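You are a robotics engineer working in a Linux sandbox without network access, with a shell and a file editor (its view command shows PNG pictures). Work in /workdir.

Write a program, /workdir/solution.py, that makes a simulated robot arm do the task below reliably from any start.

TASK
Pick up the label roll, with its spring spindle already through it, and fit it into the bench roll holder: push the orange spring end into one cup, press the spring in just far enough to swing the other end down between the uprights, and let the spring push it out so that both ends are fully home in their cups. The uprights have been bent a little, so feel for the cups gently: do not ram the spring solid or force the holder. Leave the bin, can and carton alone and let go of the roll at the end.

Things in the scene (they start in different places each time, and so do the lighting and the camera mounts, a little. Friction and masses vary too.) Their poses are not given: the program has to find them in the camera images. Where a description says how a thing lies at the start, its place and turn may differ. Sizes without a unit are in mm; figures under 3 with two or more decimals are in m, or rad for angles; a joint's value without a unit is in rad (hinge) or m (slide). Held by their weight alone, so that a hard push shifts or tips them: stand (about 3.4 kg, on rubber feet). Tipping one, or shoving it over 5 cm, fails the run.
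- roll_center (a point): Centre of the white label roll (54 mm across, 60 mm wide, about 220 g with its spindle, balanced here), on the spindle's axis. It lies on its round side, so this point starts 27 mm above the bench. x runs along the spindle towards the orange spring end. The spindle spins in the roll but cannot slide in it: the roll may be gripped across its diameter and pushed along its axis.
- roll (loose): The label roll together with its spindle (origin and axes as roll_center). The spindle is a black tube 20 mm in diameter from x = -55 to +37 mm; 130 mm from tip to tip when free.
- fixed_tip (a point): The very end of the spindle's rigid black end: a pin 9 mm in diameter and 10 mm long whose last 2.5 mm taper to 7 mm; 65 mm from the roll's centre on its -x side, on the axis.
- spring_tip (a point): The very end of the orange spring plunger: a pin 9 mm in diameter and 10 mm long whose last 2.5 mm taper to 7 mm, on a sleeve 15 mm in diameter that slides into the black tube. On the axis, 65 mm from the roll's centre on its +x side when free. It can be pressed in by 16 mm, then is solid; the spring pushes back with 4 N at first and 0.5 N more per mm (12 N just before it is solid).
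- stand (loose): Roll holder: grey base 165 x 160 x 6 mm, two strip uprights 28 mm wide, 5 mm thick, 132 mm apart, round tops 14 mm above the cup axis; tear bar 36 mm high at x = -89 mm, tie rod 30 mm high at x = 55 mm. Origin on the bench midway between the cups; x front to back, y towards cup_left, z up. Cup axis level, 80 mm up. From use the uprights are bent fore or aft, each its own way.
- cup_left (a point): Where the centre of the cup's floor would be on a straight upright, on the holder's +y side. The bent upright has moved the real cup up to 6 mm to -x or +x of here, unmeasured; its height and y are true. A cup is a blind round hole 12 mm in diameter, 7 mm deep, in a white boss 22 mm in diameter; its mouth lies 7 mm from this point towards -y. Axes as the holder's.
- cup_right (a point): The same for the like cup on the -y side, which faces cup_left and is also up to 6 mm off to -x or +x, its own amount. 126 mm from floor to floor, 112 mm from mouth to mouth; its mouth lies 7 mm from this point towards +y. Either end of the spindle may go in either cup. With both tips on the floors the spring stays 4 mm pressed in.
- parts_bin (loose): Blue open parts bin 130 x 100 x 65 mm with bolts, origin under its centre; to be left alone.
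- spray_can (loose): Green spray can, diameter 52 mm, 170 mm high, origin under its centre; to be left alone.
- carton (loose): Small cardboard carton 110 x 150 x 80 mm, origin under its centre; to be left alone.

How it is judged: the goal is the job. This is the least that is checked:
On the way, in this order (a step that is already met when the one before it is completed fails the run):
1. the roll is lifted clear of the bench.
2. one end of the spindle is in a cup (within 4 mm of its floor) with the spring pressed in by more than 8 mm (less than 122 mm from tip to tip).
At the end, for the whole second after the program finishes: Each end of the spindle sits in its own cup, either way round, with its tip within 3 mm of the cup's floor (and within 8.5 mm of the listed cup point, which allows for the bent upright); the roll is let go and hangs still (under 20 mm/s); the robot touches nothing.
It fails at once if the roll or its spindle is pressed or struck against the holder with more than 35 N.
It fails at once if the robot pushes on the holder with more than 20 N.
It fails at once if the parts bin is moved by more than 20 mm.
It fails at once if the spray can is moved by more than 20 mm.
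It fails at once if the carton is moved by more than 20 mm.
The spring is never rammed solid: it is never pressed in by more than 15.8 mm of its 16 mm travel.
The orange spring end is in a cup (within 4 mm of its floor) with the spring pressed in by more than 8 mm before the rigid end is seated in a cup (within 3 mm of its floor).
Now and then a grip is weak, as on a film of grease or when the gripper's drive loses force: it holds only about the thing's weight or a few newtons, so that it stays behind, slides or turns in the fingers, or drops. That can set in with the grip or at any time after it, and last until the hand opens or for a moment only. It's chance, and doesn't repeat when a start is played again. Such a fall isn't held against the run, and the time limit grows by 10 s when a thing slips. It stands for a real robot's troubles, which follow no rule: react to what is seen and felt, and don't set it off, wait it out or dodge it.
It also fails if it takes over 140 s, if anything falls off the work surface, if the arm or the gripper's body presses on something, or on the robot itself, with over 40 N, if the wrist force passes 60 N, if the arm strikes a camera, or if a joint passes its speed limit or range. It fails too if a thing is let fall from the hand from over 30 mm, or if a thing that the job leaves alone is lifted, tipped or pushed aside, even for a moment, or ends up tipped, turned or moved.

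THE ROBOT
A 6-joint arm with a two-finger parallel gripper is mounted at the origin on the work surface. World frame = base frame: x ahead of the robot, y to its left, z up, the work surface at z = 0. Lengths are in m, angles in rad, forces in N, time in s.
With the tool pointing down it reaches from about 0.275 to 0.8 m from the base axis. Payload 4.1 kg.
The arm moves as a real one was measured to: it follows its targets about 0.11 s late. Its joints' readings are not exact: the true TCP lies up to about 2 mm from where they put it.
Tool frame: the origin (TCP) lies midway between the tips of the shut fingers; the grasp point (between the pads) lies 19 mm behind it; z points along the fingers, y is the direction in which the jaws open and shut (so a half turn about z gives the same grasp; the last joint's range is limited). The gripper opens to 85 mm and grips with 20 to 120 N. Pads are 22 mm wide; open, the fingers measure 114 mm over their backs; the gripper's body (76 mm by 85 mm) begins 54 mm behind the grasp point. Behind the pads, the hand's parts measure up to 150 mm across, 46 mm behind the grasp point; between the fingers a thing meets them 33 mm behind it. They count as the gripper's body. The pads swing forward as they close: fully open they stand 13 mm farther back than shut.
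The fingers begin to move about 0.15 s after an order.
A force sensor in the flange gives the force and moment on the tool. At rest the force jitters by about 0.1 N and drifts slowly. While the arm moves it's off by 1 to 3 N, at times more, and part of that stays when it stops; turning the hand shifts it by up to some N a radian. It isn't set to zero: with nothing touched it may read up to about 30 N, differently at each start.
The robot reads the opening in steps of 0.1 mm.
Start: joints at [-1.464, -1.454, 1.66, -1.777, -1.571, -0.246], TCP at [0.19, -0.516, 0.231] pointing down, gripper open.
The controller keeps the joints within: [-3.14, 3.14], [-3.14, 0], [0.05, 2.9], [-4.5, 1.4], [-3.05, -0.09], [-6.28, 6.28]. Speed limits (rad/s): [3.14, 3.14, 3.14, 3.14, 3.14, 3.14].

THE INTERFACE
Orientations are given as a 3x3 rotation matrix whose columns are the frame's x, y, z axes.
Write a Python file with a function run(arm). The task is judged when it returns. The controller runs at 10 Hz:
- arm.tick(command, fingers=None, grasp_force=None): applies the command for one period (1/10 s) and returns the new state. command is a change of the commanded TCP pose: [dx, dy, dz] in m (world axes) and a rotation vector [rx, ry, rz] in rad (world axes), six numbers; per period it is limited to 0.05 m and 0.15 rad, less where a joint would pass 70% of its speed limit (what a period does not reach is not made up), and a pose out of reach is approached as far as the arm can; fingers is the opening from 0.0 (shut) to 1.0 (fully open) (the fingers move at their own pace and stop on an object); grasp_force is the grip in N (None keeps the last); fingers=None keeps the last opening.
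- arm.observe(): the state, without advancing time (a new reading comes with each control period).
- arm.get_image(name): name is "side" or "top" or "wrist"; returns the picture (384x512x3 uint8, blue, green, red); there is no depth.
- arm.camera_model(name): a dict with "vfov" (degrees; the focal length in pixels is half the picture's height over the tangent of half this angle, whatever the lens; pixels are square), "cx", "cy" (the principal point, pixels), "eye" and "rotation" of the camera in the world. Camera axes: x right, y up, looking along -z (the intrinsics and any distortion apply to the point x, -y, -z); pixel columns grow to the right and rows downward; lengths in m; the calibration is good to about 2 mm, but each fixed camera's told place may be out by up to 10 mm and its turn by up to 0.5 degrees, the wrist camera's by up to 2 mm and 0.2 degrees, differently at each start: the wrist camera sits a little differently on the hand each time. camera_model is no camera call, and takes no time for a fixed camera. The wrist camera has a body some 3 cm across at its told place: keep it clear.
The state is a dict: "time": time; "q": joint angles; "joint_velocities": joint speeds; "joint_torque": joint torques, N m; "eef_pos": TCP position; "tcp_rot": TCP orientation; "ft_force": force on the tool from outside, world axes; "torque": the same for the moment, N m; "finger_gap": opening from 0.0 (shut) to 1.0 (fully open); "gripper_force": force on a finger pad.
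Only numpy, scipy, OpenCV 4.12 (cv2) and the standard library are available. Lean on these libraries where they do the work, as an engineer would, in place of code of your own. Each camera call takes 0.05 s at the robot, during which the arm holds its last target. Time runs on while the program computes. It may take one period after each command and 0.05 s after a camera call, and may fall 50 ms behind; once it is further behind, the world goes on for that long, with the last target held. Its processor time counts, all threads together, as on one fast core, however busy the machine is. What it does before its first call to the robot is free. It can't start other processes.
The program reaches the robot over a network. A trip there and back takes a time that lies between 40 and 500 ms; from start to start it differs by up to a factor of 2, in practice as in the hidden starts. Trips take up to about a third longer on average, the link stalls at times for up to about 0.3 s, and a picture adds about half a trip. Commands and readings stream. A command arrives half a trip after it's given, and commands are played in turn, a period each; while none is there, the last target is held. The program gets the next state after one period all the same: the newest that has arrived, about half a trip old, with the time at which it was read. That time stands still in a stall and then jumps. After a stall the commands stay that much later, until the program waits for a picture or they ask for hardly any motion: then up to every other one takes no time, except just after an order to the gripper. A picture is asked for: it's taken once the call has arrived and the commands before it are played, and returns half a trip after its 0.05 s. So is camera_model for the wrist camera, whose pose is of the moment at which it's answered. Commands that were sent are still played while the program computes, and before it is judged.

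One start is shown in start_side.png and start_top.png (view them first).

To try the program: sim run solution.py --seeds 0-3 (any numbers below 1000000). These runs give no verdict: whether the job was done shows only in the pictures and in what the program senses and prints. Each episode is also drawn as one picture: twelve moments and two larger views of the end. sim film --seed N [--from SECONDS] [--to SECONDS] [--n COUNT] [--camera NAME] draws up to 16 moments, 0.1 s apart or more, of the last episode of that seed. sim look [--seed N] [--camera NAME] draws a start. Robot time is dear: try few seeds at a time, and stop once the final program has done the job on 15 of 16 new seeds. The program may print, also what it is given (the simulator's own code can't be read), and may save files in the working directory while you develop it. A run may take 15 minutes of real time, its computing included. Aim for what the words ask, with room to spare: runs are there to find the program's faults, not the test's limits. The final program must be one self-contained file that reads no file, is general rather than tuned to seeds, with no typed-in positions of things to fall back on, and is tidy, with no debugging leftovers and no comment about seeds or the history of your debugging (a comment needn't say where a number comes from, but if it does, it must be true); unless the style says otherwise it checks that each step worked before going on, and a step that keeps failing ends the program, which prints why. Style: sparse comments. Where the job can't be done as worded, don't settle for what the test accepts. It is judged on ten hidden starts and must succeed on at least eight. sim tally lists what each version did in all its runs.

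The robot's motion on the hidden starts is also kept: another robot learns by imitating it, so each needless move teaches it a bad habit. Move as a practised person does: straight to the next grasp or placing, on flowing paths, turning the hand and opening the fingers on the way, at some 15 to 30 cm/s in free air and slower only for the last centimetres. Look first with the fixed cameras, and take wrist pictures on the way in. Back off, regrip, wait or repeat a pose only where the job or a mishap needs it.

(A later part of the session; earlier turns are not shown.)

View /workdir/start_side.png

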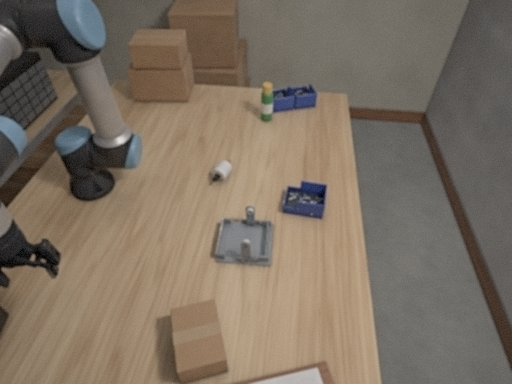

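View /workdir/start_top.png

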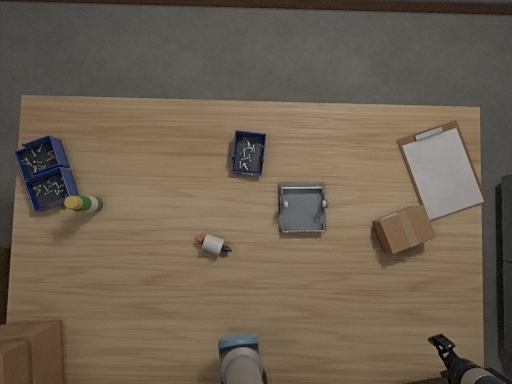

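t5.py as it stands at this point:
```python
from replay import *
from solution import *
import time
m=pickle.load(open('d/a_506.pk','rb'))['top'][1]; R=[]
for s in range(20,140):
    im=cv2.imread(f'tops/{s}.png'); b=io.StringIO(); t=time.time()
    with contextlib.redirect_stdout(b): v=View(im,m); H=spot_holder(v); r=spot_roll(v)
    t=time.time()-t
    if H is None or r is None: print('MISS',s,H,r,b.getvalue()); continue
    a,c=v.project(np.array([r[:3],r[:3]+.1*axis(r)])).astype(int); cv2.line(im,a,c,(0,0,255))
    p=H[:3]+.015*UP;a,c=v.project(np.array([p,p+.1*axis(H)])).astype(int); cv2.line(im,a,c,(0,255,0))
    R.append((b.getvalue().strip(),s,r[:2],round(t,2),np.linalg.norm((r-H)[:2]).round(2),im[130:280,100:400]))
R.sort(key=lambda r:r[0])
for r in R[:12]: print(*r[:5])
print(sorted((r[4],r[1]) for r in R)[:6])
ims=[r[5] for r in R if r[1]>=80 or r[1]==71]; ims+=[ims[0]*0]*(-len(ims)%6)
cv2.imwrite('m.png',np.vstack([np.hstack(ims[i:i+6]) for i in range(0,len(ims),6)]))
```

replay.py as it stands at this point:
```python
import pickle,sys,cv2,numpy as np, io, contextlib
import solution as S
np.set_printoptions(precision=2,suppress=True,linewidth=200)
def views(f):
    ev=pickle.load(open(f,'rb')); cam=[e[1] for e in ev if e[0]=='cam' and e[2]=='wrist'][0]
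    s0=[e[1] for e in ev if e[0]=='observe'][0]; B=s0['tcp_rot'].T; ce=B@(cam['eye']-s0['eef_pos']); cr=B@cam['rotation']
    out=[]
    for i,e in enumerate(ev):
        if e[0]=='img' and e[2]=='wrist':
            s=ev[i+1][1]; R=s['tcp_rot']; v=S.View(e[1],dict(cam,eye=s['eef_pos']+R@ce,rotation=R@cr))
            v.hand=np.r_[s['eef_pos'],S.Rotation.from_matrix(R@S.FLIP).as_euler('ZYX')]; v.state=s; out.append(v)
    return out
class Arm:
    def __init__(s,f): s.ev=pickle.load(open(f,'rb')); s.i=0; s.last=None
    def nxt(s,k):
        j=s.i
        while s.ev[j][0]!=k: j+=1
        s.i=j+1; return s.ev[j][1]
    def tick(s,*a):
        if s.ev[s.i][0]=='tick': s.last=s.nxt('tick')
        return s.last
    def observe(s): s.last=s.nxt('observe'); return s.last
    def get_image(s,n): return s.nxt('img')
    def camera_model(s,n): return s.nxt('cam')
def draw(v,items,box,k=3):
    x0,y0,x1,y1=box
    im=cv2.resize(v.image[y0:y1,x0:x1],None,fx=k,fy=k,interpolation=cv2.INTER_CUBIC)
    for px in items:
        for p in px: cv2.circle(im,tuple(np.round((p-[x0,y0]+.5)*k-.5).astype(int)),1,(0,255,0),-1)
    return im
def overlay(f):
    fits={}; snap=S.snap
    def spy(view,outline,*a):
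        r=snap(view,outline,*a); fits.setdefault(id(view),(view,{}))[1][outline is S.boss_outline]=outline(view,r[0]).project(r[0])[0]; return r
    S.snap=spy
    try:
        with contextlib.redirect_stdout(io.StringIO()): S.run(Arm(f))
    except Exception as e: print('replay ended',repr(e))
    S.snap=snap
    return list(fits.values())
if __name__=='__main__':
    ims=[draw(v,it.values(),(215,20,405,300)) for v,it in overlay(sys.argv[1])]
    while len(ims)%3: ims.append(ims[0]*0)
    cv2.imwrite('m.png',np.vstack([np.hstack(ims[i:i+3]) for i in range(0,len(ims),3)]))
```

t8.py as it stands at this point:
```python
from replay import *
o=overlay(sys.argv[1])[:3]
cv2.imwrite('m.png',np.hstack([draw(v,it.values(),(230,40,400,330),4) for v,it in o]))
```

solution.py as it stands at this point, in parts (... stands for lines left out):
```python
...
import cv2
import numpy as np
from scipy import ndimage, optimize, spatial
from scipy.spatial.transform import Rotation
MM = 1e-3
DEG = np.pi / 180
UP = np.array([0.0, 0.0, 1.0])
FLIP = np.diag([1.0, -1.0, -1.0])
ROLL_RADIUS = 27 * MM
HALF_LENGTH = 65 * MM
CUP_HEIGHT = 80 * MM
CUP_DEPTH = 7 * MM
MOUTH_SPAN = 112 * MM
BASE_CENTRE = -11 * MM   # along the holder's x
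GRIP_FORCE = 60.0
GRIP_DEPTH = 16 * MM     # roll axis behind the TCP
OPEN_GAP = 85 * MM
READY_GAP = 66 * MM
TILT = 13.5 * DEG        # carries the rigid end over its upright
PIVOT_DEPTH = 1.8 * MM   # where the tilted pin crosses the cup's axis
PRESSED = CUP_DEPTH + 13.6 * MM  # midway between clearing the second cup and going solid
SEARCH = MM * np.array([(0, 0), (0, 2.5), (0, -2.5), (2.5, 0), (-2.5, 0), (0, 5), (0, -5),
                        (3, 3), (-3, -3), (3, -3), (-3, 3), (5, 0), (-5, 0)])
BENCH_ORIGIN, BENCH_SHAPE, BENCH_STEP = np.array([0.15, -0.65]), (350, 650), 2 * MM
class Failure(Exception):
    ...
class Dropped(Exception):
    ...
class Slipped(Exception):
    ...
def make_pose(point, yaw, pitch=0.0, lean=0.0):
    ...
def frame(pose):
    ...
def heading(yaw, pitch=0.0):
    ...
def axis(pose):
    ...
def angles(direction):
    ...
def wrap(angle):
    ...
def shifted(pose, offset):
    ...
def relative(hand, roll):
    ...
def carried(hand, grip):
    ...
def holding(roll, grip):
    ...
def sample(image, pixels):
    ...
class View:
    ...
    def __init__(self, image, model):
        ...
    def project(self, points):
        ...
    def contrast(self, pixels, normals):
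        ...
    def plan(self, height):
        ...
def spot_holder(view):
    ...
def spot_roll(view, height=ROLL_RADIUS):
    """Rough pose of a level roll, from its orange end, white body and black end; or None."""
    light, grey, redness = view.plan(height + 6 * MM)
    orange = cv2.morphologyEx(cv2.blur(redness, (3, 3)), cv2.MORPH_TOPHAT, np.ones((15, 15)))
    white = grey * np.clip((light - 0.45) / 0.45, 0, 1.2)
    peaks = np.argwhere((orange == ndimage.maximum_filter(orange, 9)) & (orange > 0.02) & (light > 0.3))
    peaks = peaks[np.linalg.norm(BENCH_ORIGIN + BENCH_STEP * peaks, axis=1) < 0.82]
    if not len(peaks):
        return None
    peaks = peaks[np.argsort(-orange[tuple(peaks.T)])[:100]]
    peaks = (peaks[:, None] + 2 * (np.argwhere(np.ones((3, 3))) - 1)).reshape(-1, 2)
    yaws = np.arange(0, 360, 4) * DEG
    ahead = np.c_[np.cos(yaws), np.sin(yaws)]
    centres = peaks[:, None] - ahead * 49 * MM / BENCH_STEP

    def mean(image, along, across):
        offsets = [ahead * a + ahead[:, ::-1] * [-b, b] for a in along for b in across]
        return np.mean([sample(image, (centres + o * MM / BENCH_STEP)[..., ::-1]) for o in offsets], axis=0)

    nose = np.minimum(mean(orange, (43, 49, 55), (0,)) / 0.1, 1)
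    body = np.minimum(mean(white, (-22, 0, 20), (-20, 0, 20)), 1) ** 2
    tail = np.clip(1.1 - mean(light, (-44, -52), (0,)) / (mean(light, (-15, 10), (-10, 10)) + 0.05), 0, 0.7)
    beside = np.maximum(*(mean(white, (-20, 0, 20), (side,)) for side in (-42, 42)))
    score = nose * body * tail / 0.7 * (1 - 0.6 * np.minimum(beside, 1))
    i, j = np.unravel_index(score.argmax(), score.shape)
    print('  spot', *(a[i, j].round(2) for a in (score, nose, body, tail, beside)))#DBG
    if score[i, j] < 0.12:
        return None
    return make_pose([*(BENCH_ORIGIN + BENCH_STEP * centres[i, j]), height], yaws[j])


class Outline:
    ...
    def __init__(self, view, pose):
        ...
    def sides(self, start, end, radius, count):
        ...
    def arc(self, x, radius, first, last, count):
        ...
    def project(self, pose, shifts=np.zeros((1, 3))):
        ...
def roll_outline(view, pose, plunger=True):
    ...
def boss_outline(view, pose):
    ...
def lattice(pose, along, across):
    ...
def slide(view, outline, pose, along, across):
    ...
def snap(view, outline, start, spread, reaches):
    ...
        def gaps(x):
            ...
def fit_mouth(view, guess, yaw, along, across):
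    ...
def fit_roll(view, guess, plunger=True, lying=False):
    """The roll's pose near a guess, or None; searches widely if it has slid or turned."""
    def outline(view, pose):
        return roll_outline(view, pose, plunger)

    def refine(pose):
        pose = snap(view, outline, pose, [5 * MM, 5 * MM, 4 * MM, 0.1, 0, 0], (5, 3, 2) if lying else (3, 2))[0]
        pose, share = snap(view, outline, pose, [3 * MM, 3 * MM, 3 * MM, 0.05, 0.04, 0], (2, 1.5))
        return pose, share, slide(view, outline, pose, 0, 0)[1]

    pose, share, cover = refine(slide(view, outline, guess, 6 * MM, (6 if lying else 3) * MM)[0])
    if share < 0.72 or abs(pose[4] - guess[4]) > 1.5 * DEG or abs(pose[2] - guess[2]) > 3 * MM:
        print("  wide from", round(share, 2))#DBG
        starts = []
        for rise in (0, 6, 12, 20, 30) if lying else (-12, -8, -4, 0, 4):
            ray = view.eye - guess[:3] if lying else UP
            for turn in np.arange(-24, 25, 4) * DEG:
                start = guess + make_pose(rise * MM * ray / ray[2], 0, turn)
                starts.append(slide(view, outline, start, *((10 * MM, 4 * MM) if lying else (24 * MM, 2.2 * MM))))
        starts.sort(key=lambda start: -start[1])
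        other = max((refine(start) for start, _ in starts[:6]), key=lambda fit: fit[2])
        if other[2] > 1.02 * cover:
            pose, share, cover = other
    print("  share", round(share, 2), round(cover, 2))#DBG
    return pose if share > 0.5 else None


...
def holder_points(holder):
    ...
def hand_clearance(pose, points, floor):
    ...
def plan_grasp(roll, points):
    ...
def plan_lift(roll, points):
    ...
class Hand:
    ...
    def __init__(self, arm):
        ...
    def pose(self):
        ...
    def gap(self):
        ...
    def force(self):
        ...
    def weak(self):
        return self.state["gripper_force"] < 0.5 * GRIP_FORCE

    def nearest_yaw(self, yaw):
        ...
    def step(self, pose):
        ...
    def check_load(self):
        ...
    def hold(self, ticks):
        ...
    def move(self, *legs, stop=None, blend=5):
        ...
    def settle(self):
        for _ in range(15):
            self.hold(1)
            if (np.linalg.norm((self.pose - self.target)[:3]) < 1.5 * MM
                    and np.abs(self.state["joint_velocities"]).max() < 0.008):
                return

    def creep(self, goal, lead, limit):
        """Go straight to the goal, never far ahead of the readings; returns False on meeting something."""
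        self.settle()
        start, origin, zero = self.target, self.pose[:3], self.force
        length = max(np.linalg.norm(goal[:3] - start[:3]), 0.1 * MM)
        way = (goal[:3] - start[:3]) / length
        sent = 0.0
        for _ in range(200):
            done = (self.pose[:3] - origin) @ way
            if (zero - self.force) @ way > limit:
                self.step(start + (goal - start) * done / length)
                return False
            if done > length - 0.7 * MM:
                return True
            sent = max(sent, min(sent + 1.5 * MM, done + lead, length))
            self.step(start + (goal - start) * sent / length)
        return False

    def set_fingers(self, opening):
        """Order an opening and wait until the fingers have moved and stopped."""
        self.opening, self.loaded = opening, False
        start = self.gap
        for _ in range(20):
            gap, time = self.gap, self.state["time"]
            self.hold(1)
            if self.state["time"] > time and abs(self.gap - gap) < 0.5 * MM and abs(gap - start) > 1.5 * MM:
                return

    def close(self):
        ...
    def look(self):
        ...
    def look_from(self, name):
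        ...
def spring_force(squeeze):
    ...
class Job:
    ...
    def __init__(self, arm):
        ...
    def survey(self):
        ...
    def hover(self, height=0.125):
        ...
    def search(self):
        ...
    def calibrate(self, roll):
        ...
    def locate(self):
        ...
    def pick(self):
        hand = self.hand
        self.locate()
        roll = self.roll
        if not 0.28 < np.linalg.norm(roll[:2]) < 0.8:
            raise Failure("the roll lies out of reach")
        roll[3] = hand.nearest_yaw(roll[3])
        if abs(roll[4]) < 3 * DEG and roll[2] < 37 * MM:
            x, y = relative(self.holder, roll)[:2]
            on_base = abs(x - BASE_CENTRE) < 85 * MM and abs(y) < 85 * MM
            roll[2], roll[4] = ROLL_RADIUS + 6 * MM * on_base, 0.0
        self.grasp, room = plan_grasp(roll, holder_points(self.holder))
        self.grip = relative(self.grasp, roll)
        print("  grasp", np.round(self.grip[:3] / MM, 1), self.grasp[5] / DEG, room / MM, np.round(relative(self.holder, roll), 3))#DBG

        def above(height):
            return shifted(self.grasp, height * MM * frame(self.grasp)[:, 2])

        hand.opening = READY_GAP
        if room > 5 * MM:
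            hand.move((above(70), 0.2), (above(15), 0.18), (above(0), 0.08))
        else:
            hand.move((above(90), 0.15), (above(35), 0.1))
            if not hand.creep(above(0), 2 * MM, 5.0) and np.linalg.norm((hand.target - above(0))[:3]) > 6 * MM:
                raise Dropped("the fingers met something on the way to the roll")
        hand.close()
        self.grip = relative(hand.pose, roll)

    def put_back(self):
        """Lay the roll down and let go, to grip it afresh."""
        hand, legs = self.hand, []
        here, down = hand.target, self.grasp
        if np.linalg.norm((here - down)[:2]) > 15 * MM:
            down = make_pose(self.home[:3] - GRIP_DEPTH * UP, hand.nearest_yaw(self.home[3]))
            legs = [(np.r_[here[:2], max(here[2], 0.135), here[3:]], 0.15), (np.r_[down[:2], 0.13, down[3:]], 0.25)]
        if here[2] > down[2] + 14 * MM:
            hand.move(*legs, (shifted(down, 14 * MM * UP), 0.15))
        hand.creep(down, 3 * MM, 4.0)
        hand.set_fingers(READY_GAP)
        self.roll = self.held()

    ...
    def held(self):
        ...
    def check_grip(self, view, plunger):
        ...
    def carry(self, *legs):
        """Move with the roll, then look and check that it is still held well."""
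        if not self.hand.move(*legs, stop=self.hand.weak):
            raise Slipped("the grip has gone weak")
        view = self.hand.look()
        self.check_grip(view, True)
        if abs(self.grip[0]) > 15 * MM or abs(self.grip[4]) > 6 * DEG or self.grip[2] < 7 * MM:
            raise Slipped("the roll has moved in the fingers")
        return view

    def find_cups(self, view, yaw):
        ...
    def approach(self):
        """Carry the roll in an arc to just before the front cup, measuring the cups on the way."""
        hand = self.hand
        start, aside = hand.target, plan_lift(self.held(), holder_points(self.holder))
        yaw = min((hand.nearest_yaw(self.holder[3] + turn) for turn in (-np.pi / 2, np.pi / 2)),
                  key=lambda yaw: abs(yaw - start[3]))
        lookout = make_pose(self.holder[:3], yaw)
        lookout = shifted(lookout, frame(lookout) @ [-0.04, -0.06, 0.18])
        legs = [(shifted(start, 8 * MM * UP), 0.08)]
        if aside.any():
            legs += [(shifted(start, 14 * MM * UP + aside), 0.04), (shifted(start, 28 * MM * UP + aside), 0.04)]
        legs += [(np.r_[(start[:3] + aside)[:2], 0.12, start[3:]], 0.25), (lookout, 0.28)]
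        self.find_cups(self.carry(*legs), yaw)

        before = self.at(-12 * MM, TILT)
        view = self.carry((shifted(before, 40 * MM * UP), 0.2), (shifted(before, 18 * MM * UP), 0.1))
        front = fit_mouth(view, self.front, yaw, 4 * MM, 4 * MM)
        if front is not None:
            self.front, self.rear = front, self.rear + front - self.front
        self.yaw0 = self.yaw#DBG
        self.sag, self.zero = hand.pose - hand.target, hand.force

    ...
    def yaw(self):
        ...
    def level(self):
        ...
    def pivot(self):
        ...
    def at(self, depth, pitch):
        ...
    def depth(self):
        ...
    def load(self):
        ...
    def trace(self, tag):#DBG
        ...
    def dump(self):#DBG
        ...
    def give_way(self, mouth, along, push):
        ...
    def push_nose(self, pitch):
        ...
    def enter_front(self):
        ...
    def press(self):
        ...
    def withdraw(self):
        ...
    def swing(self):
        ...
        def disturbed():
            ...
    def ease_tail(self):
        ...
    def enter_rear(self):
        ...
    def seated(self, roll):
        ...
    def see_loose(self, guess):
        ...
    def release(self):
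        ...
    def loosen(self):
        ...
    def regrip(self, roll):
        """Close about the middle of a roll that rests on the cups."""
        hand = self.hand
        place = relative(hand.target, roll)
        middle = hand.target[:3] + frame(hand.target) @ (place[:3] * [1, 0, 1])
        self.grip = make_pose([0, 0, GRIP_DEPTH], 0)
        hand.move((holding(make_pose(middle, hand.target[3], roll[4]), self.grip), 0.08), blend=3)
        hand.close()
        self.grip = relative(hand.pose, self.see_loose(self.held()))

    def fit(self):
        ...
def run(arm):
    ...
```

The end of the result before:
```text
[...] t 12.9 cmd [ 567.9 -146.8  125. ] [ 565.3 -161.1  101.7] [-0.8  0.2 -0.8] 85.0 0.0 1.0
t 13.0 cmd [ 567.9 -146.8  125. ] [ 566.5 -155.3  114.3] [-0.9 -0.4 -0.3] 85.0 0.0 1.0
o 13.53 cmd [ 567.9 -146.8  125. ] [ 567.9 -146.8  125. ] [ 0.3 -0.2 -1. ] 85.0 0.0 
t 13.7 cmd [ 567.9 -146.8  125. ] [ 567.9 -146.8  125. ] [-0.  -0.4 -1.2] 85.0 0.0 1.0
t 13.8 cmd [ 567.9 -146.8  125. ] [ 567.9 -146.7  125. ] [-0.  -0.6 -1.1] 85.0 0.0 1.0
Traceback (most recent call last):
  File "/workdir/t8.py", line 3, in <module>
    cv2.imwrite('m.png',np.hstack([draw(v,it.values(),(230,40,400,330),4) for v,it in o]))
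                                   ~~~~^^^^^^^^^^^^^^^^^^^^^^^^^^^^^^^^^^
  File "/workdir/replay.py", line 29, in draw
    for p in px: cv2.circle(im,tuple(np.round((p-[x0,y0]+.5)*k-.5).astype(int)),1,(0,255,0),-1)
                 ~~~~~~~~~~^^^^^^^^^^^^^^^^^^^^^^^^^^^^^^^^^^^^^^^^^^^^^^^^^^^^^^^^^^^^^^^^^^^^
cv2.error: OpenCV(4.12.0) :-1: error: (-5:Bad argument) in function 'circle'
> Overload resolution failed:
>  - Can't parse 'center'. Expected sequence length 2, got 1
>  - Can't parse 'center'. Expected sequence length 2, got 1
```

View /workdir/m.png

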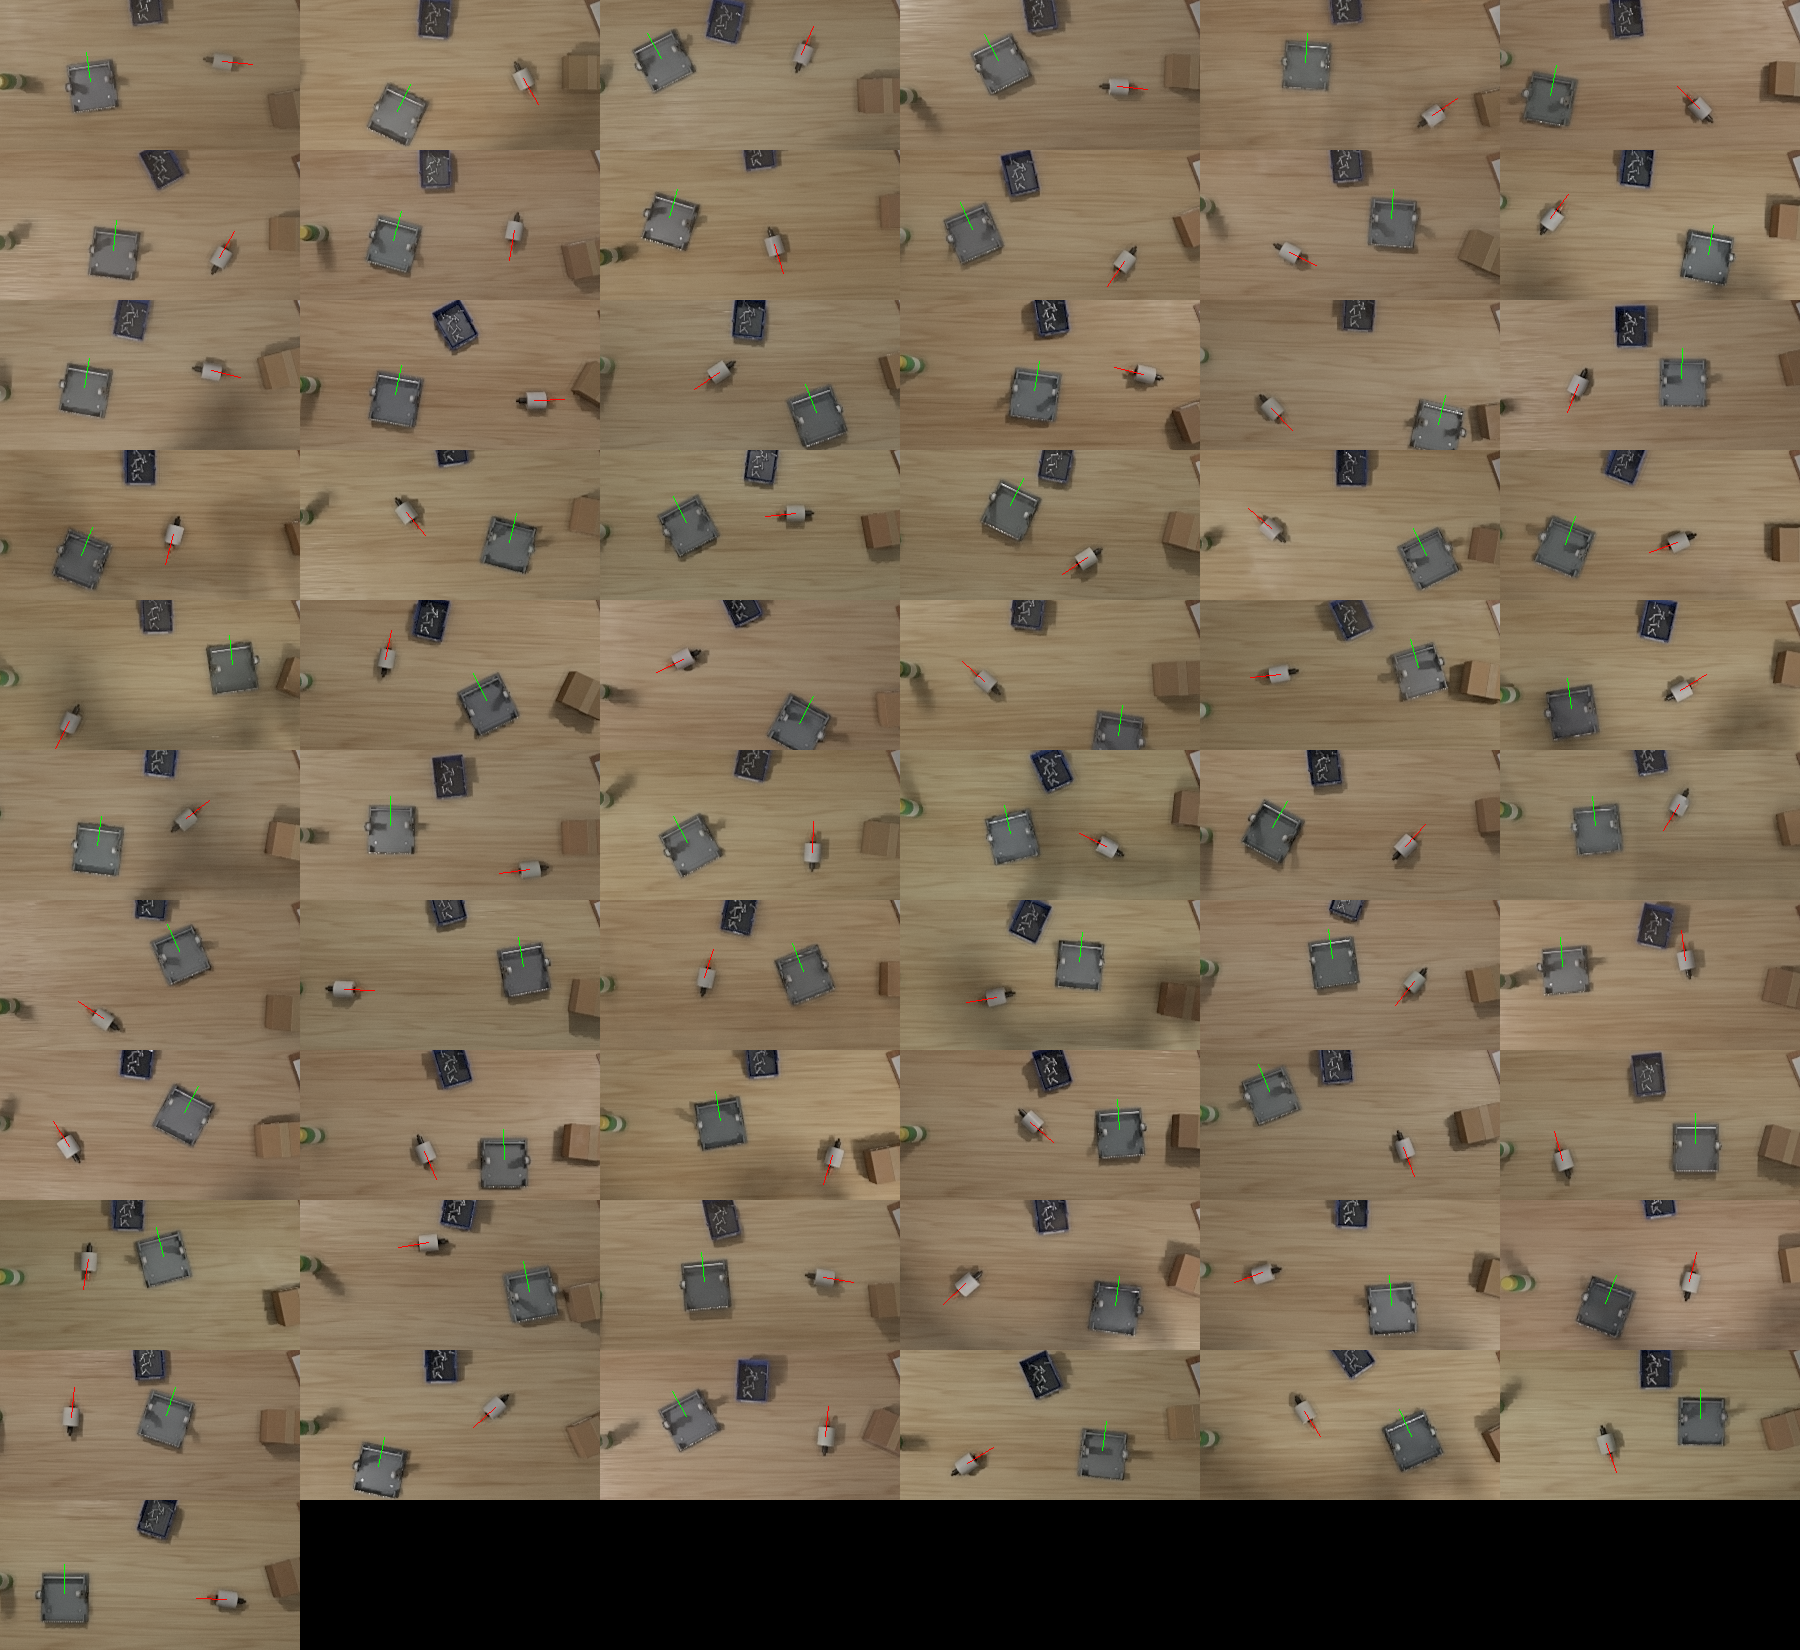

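```bash
cd /workdir; python3 - <<'E'
s=open('replay.py').read()
a=s.index("def overlay"); b=s.index("if __name__")
s=s[:a]+'''def overlay(f):
    fits={}; fr,fm=S.fit_roll,S.fit_mouth
    def add(v,e,p): fits.setdefault(id(v),(v,{}))[1][np.random.rand()]=e.project(p)[0][:,0]
    def r2(v,g,plunger=True,lying=False):
        p=fr(v,g,plunger,lying); fits.setdefault(id(v),(v,{}))
        if p is not None: add(v,S.roll_outline(v,p,plunger),p)
        return p
    def m2(v,g,yaw,*a):
        p=fm(v,g,yaw,*a)
        if p is not None: q=S.make_pose(p,yaw); add(v,S.boss_outline(v,q),q)
        return p
    S.fit_roll,S.fit_mouth=r2,m2
    try:
        with contextlib.redirect_stdout(io.StringIO()): S.run(Arm(f))
    except Exception as e: print('replay ended',repr(e))
    S.fit_roll,S.fit_mouth=fr,fm
    return list(fits.values())
'''+s[b:]
open('replay.py','w').write(s)
E
sed -i 's/(230,40,400,330),4/(170,0,400,300),3/; s/\[:3\]/[:2]/' t8.py; python3 t8.py d/r_54161_0.pk
```

View /workdir/m.png

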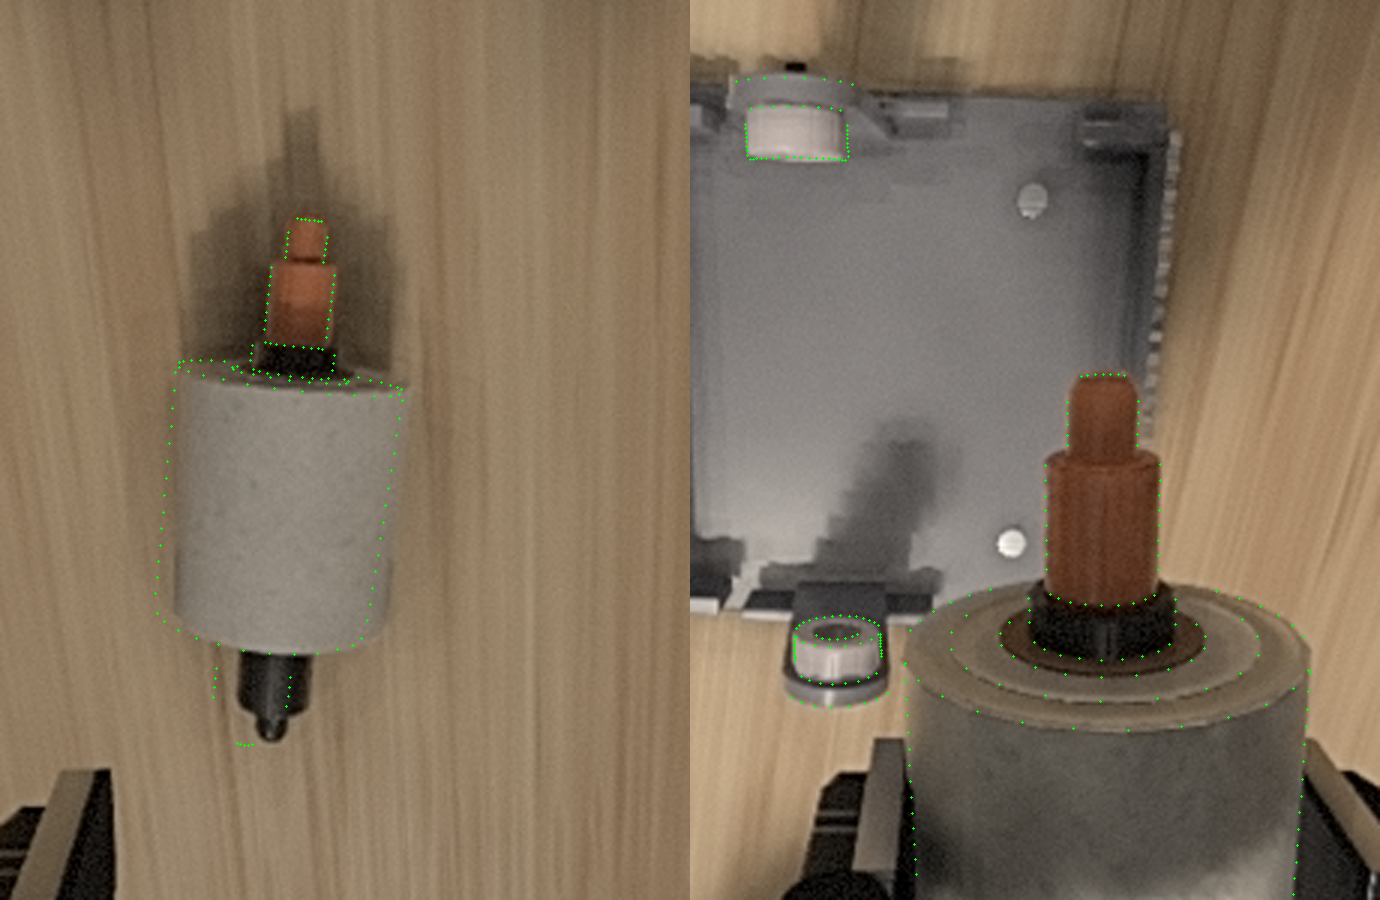

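```bash
cd /workdir; python3 - <<'E'
s=open('solution.py').read()
def rep(a,b):
    global s
    assert s.count(a)==1,(a,s.count(a)); s=s.replace(a,b)
def between(a,b,new):
    global s
    i=s.index(a); j=s.index(b,i); s=s[:i]+new+s[j:]
rep("nose = np.minimum(mean(orange, (43, 49, 55), (0,)) / 0.1, 1)","nose = np.tanh(mean(orange, (43, 49, 55), (0,)) / 0.09)")
rep("tail = np.clip(1.1 - mean(light, (-44, -52), (0,)) / (mean(light, (-15, 10), (-10, 10)) + 0.05), 0, 0.7)",
    "tail = np.clip(1.1 - mean(light, (-44, -52), (0,)) / (mean(light, (-15, 10), (-10, 10)) + 0.05), 0, 1)")
rep("body * tail / 0.7 *","body * tail *"); rep("if score[i, j] < 0.12:","if score[i, j] < 0.09:")
between("    pose, share, cover = refine(slide(","        print(\"  wide",'''    turns = np.arange(-8, 9, 2) * DEG if lying else [0]
    start = max((slide(view, outline, guess + make_pose(np.zeros(3), turn), 6 * MM, (6 if lying else 3) * MM)
                 for turn in turns), key=lambda start: start[1])[0]
    pose, share, cover = refine(start)
    if share < 0.7 or abs(pose[4] - guess[4]) > 1.5 * DEG or abs(pose[2] - guess[2]) > 3 * MM:
''')
between("        starts = []\n","        starts.sort(",'''        if lying:
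            ray = (view.eye - start[:3]) / (view.eye - start[:3])[2]
            base, rises, reach = start, np.outer((0, 6, 12, 20, 30), ray), (10 * MM, 4 * MM)
        else:
            base, rises, reach = guess, np.outer((-12, -8, -4, 0, 4), UP), (24 * MM, 2.2 * MM)
        starts = [slide(view, outline, base + make_pose(rise * MM, 0, turn * DEG), *reach)
                  for rise in rises for turn in range(-24, 25, 4)]
''')
rep("(5, 3, 2) if lying else (3, 2))[0]","(3, 2))[0]")
rep("[-0.04, -0.06, 0.18]","[-0.04, -0.065, 0.18]")
between("    def creep(","    def set_fingers",'''    def creep(self, goal):
        """Feel straight towards the goal, under a millimetre ahead of the readings; stops on a touch."""
        self.settle()
        start, origin, zero = self.target, self.pose[:3], self.force
        length = max(np.linalg.norm(goal[:3] - start[:3]), 0.1 * MM)
        way = (goal[:3] - start[:3]) / length
        for _ in range(250):
            done = (self.pose[:3] - origin) @ way
            if np.linalg.norm(self.force - zero) > 6.0 or done > length - 0.5 * MM:
                self.step(start + (goal - start) * min(done / length, 1))
                return
            self.step(start + (goal - start) * min((done + 0.9 * MM) / length, 1))

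''')
between("        self.grasp, room = plan_grasp","        hand.close()\n        self.grip = relative(hand.pose, roll)",'''        points = holder_points(self.holder)
        self.grasp, room = plan_grasp(roll, points)
        self.grip = relative(self.grasp, roll)
        print("  grasp", np.round(self.grip[:3] / MM, 1), self.grasp[5] / DEG, room / MM, np.round(relative(self.holder, roll), 3))#DBG

        def above(height):
            return shifted(self.grasp, height * MM * frame(self.grasp)[:, 2])

        hand.opening = READY_GAP
        tight = [h for h in range(0, 70, 2) if hand_clearance(above(h), points, -1.0) < 4 * MM]
        clear = max(tight) + 2 if tight else 0
        hand.move((above(max(70, clear + 25)), 0.2), (above(clear + 15), 0.18), (above(clear), 0.08))
        if tight:
            hand.creep(above(0))
            if np.linalg.norm((hand.target - self.grasp)[:3]) > 6 * MM:
                raise Dropped("the fingers met something on the way to the roll")
''')
between("        if here[2] > down[2] + 14 * MM:","        hand.set_fingers(READY_GAP)\n        self.roll",'''        if here[2] > down[2] + 17 * MM:
            hand.move(*legs, (shifted(down, 17 * MM * UP), 0.15))
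        roll = fit_roll(hand.look(), self.held())
        if roll is not None:
            self.grip = relative(hand.pose, roll)
            lowest = roll[2] - max(ROLL_RADIUS + 30 * MM * abs(np.sin(roll[4])), 5 * MM + HALF_LENGTH * abs(np.sin(roll[4])))
            drop = min(lowest - 2 * MM - (down[2] + GRIP_DEPTH - ROLL_RADIUS), hand.target[2] - down[2])
            if drop > MM:
                hand.move((shifted(hand.target, -drop * UP), 0.05), blend=3)
''')
rep('''        return self.state["gripper_force"] < 0.5 * GRIP_FORCE
''','''        return self.state["gripper_force"] < 0.5 * GRIP_FORCE
''')
rep('''        if not self.hand.move(*legs, stop=self.hand.weak):
''','''        readings = set()

        def stays_weak():
            readings.add(self.hand.state["time"]) if self.hand.weak() else readings.clear()
            return len(readings) >= 3

        if not self.hand.move(*legs, stop=stays_weak):
''')
rep('''            readings.add(self.hand.state["time"]) if self.hand.weak() else readings.clear()
''','''            readings.add(self.hand.state["time"])
            if not self.hand.weak():
                readings.clear()
''')
open('solution.py','w').write(s)
E
python3 t5.py | head -4
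cat > t11.py <<'E'
from replay import *
from solution import *
import glob,time
for f in sorted(glob.glob('d/r_*')):
    v=views(f)[0]; b=io.StringIO(); t=time.time()
    with contextlib.redirect_stdout(b): g=spot_roll(v); r=fit_roll(v,g,lying=True)
    print(f,(r-g)*[1e3,1e3,1e3,57,57,0],b.getvalue().replace('\n',''),round(time.time()-t,2))
E
python3 t11.py
cat > inject.txt <<'E'

# development-only fault injection: loosens the fingers at a chosen phase
_mode = 'MODE'
_inj = dict(arm=False, n=0, done=False)
def _arm(name, delay, when='before'):
    f = getattr(Job, name)
    def g(self, *a):
        if not _inj['done'] and when == 'before': _inj.update(arm=True, n=delay, done=True)
        r = f(self, *a)
        if not _inj['done'] and when == 'after': _inj.update(arm=True, n=delay, done=True)
        return r
    setattr(Job, name, g)
_tick = _Rec.tick
def _t(s, c, fingers=None, grasp_force=None):
    if _inj['arm']:
        _inj['n'] -= 1
        if fingers > 0.1: _inj['arm'] = False
        elif _inj['n'] < 0:
            fingers = _inj['gap'] / 85 if _inj['n'] >= -_inj['len'] else fingers
    return _tick(s, c, fingers, grasp_force)
_Rec.tick = _t
_name, _delay, _gap, _len = _mode.split(':')
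_inj.update(gap=float(_gap), len=int(_len)); _arm(_name, int(_delay))
E
cat > inj.sh <<'E'
cat solution.py wrap.txt inject.txt | sed "s/'MODE'/'$2'/" > dev.py; sim run dev.py --seeds $1
E
sh inj.sh 7 approach:12:58:4;  sh inj.sh 8 enter_front:0:58:4
```

```text
spot 0.21 0.4 0.91 0.58 0.0 71 [ 0.62 -0.27] 0.22 0.45
spot 0.35 0.54 0.89 0.73 0.0 34 [ 0.55 -0.29] 0.21 0.53
spot 0.36 0.55 1.0 0.66 0.0 100 [ 0.56 -0.27] 0.24 0.43
spot 0.4 0.59 0.97 0.71 0.0 42 [ 0.62 -0.18] 0.21 0.31
d/r_50327_0.pk [ 1.02  0.53 -0.87  0.58  0.01  0.  ]   spot 0.72 0.91 1.0 0.8 0.0  share 0.8 0.64 0.08
d/r_50327_1.pk [ 0.98  0.56 -0.51  0.64  0.01  0.  ]   spot 0.71 0.9 1.0 0.79 0.0  share 0.85 0.66 0.07
d/r_50664_0.pk [-0.3   0.66 -2.02  0.1   0.19  0.  ]   spot 0.65 0.92 1.0 0.71 0.0  share 0.76 0.66 0.07
d/r_51703_0.pk [-0.52  2.54 -1.03 -0.84  0.24  0.  ]   spot 0.72 0.92 1.0 0.78 0.0  share 0.79 0.69 0.07
d/r_51711_0.pk [-2.02 -0.38 -1.02  1.2   0.17  0.  ]   spot 0.71 0.9 1.0 0.79 0.0  share 0.84 0.71 0.07
d/r_51804_0.pk [ 0.01  0.36 -0.53 -0.94 -0.05  0.  ]   spot 0.82 0.92 1.0 0.88 0.0  share 0.86 0.69 0.07
d/r_52661_0.pk [ 1.53  0.98 -0.04 -0.25  0.22  0.  ]   spot 0.75 0.9 1.0 0.83 0.0  share 0.82 0.73 0.07
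d/r_52661_1.pk [ 1.62  1.04 -0.18 -0.15  0.16  0.  ]   spot 0.76 0.91 1.0 0.84 0.0  share 0.8 0.72 0.07
d/r_53166_0.pk [ 2.91 -0.81  0.52 -1.26 -0.26  0.  ]   spot 0.78 0.88 1.0 0.88 0.0  share 0.83 0.72 0.07
d/r_54161_0.pk [ 1.35 -0.7  -0.75 -3.36 -0.17  0.  ]   spot 0.74 0.89 1.0 0.82 0.0  share 0.76 0.63 0.07
d/r_54222_0.pk [-1.83  0.01  1.55  1.97 -0.41  0.  ]   spot 0.69 0.82 1.0 0.84 0.0  share 0.82 0.69 0.07
d/r_54222_1.pk [-1.83  0.    1.51  1.98 -0.24  0.  ]   spot 0.69 0.82 1.0 0.83 0.0  share 0.84 0.69 0.08
seed 7: ran (26.93 s, 0.44 s of it while the program computed)
  peaks (forces smoothed over 0.04 s; joint_speed as a share of its limit): {'wrist_N': 10.75, 'joint_speed': 0.54}
  printed:
      spot 0.59 0.68 1.0 0.87 0.0
      spot 0.66 0.87 0.95 0.79 0.0
      share 0.78 0.71
      roll True [635.8 263.   27.4] 0.4 [ 0.021 -0.008 -0.098  0.006  0.007  0.   ]
      grasp [ 0.  0. 16.] 0.0 18.0 [-0.01   0.496  0.027  2.711 -0.     0.   ]
    Laying the roll down: the grip has gone weak.
    Picking the roll up again: the fingers are empty.
      spot 0.61 0.85 1.0 0.71 0.0
      share 0.88 0.7
      roll True [583.5  -3.2  26.3] 0.4 [-0.04   0.022 -0.099 -0.529  0.007  0.   ]
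      spot 0.72 0.89 1.0 0.81 0.0
      share 0.72 0.68
      roll True [583.4  -1.9  27.1] 0.1 [ 0.02  -0.001 -0.098 -0.003  0.002  0.   ]
      grasp [ 0.  0. 16.] 0.0 18.0 [ 0.008  0.226  0.027 -2.77  -0.     0.   ]
      share 0.89 0.73
      grip [ 0.6 -0.6 15.1] [0.6 0.6] was [ 0.2 -0.  15.6] [-0. -0.]
      mouth [ 8.1 -9.6  0. ] 1.2 0.72
      mouth [ 0.3 -4.9  0. ] -1.4 0.7
      span 112.30812165189639
      share 0.84 0.71
      grip [ 0.4 -0.7 14.9] [0.3 1. ] was [ 0.5 -0.6 15.6] [ 0.6 -0. ]
      mouth [-0.8  0.1  0. ] 0.7 0.52
        20.3 -12.4(0.1 -0.1 1.1) -9.4(-0.1 0.8 0.1) -6.3(0.3 0.9 0.3) -4.0(-0.2 0.8 0.8) -2.4(0.5 0.3 0.3) -0.9(0.3 0.6 0.0) 0.5(0.3 1.1 0.2) 1.9(-0.2 0.7 0.4) 3.3(-0.9 0.6 0.4) 4.6(0.1 0.4 -0.1) 5.8(-4.0 0.1 0.3) 6.9(-4.7 -0.4 0.3) 8.3(-5.3 0.4 0.8) 9.6(-6.2 0.7 0.0) 10.9(-6.4 -0.3 0.6) 12.3(-7.3 0.4 0.7) 13.6(-8.5 0.5 1.1) 14.9(-9.0 0.8 0.6)
      share 0.84 0.69
      grip [ 0.5 -0.5 15.4] [0.3 0.8] was [ 0.4 -0.7 15.6] [ 0.3 -0. ]
      pressed 12.611900431052373 [-10.6   0.5   1.1] False False
      place [12.   0.1 10.9] [ 0.05 13.62] vs vision 0.05 felt 0.0
        23.3 s19.6(-10.7 0.6 1.1) s19.6(-10.8 0.5 1.0) s19.6(-10.6 0.4 1.5) s19.6(-10.7 0.2 1.1) s19.7(-10.7 0.8 0.9) s19.7(-10.3 0.1 1.3) s19.7(-10.3 0.6 -0.1) s19.6(-10.5 0.9 1.2) s19.6(-10.2 1.4 0.4) s19.5(-10.2 1.4 1.3) 19.5(-10.2 1.4 1.3) 19.4(-11.1 0.9 1.0) 19.3(-11.0 0.6 0.8) 19.3(-10.6 0.7 0.6) 19.1(-10.0 1.0 0.8) 18.6(-9.9 0.9 1.1) 18.0(-9.6 1.3 0.6) 17.5(-9.7 0.8 0.9) 16.9(-9.9 1.3 0.5) 16.3(-9.2 0.9 0.8) 15.7(-9.3 0.7 0.9) 15.2(-8.1 0.7 0.9) 14.6(-8.1 0.6 1.0) 14.0(-8.2 0.6 0.6) 13.5(-7.1 0.8 0.1)
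      share 0.76 0.71
      place [1.7 0.5 0.6] [-0.16  0.79] vs vision -0.16 felt 0.0
    The roll hangs in both cups.
    saved d/r_50136_0.pk
seed 7 drawn, picture: /workdir/pics/film_17_7.png
1 run
seed 8: ran (31.77 s, 4.64 s of it while the program computed)
  peaks (forces smoothed over 0.04 s; joint_speed as a share of its limit): {'wrist_N': 16.63, 'joint_speed': 0.31}
  printed:
      spot 0.61 0.71 0.99 0.87 0.0
      spot 0.7 0.88 1.0 0.8 0.0
      share 0.87 0.73
      roll True [ 542.7 -184.    27.7] -0.3 [ 0.014  0.001 -0.097  0.023 -0.005  0.   ]
      grasp [ 0.  0. 16.] 0.0 18.0 [-0.098 -0.34   0.027 -0.972 -0.     0.   ]
      share 0.81 0.71
      grip [-0.7 -0.3 15.4] [ 0.1 -0. ] was [-0.3 -0.  15.6] [-0.   0.1]
      mouth [-0.8 -1.6  0. ] 0.0 0.94
      mouth [-0.2 -6.   0. ] 1.5 0.74
      span 112.1221514398128
      share 0.87 0.75
      grip [-0.8 -0.3 15.3] [-0.3  0.2] was [-0.7 -0.3 15.6] [0.1 0.1]
      mouth [-1.   0.3  0. ] 0.2 0.64
    Picking the roll up again: the fingers are empty.
      spot 0.36 0.93 1.0 0.87 0.91
      wide from 0.36
      share 0.47 0.52
      roll False [542.1 173.5  27. ] 0.0 [ 0.029  0.004 -0.098  0.002  0.     0.   ]
      spot 0.36 0.94 1.0 0.85 0.91
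      wide from 0.31
      share 0.42 0.56
      roll False [540.1 177.5  27. ] 0.0 [ 0.024  0.003 -0.098  0.002  0.     0.   ]
      spot 0.36 0.94 1.0 0.85 0.91
      wide from 0.28
      share 0.39 0.56
      roll False [540.1 177.5  27. ] 0.0 [ 0.024  0.003 -0.098  0.002  0.     0.   ]
      spot 0.36 0.94 1.0 0.85 0.92
      wide from 0.32
      share 0.51 0.58
      roll True [537.7 172.1  42.2] 22.5 [ 0.029 -0.    -0.083  0.035  0.393  0.   ]
      spot 0.36 0.95 1.0 0.85 0.93
      wide from 0.35
      share 0.42 0.5
      roll False [540.1 175.5  27. ] 0.0 [ 0.026  0.003 -0.098  0.002 -0.     0.   ]
      spot 0.36 0.92 1.0 0.86 0.91
      wide from 0.35
      share 0.42 0.54
      roll False [542.1 173.5  27. ] 0.0 [ 0.029  0.004 -0.098  0.002  0.     0.   ]
      spot 0.36 0.94 1.0 0.85 0.91
      wide from 0.37
      share 0.39 0.51
      roll False [540.1 177.5  27. ] 0.0 [ 0.024  0.003 -0.098  0.002 -0.     0.   ]
      spot 0.36 0.92 1.0 0.87 0.91
      wide from 0.37
      share 0.45 0.56
      roll False [542.1 173.5  27. ] 0.0 [ 0.029  0.004 -0.098  0.002  0.     0.   ]
      spot 0.36 0.94 1.0 0.85 0.92
      wide from 0.27
      share 0.49 0.57
      roll False [540.1 177.5  27. ] 0.0 [ 0.024  0.003 -0.098  0.002  0.     0.   ]
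      spot 0.37 0.95 1.0 0.85 0.91
      wide from 0.33
      share 0.47 0.57
      roll False [540.1 177.5  27. ] 0.0 [ 0.024  0.003 -0.098  0.002 -0.     0.   ]
      spot 0.36 0.95 1.0 0.85 0.93
      wide from 0.35
      share 0.43 0.49
      roll False [540.1 175.5  27. ] 0.0 [ 0.026  0.003 -0.098  0.002 -0.     0.   ]
      spot 0.36 0.92 1.0 0.87 0.91
      wide from 0.39
      share 0.48 0.57
      roll False [542.1 173.5  27. ] 0.0 [ 0.029  0.004 -0.098  0.002 -0.     0.   ]
      spot 0.36 0.95 1.0 0.85 0.91
      wide from 0.3
      share 0.4 0.56
      roll False [540.1 177.5  27. ] 0.0 [ 0.024  0.003 -0.098  0.002 -0.     0.   ]
      spot 0.36 0.94 1.0 0.85 0.92
      wide from 0.26
      share 0.44 0.55
      roll False [540.1 177.5  27. ] 0.0 [ 0.024  0.003 -0.098  0.002 -0.     0.   ]
    Stopped: the roll cannot be made out, or does not lie still.
    saved d/r_53657_0.pk
seed 8 drawn, picture: /workdir/pics/film_18_8.png
1 run
```

View /workdir/pics/film_18_8.png

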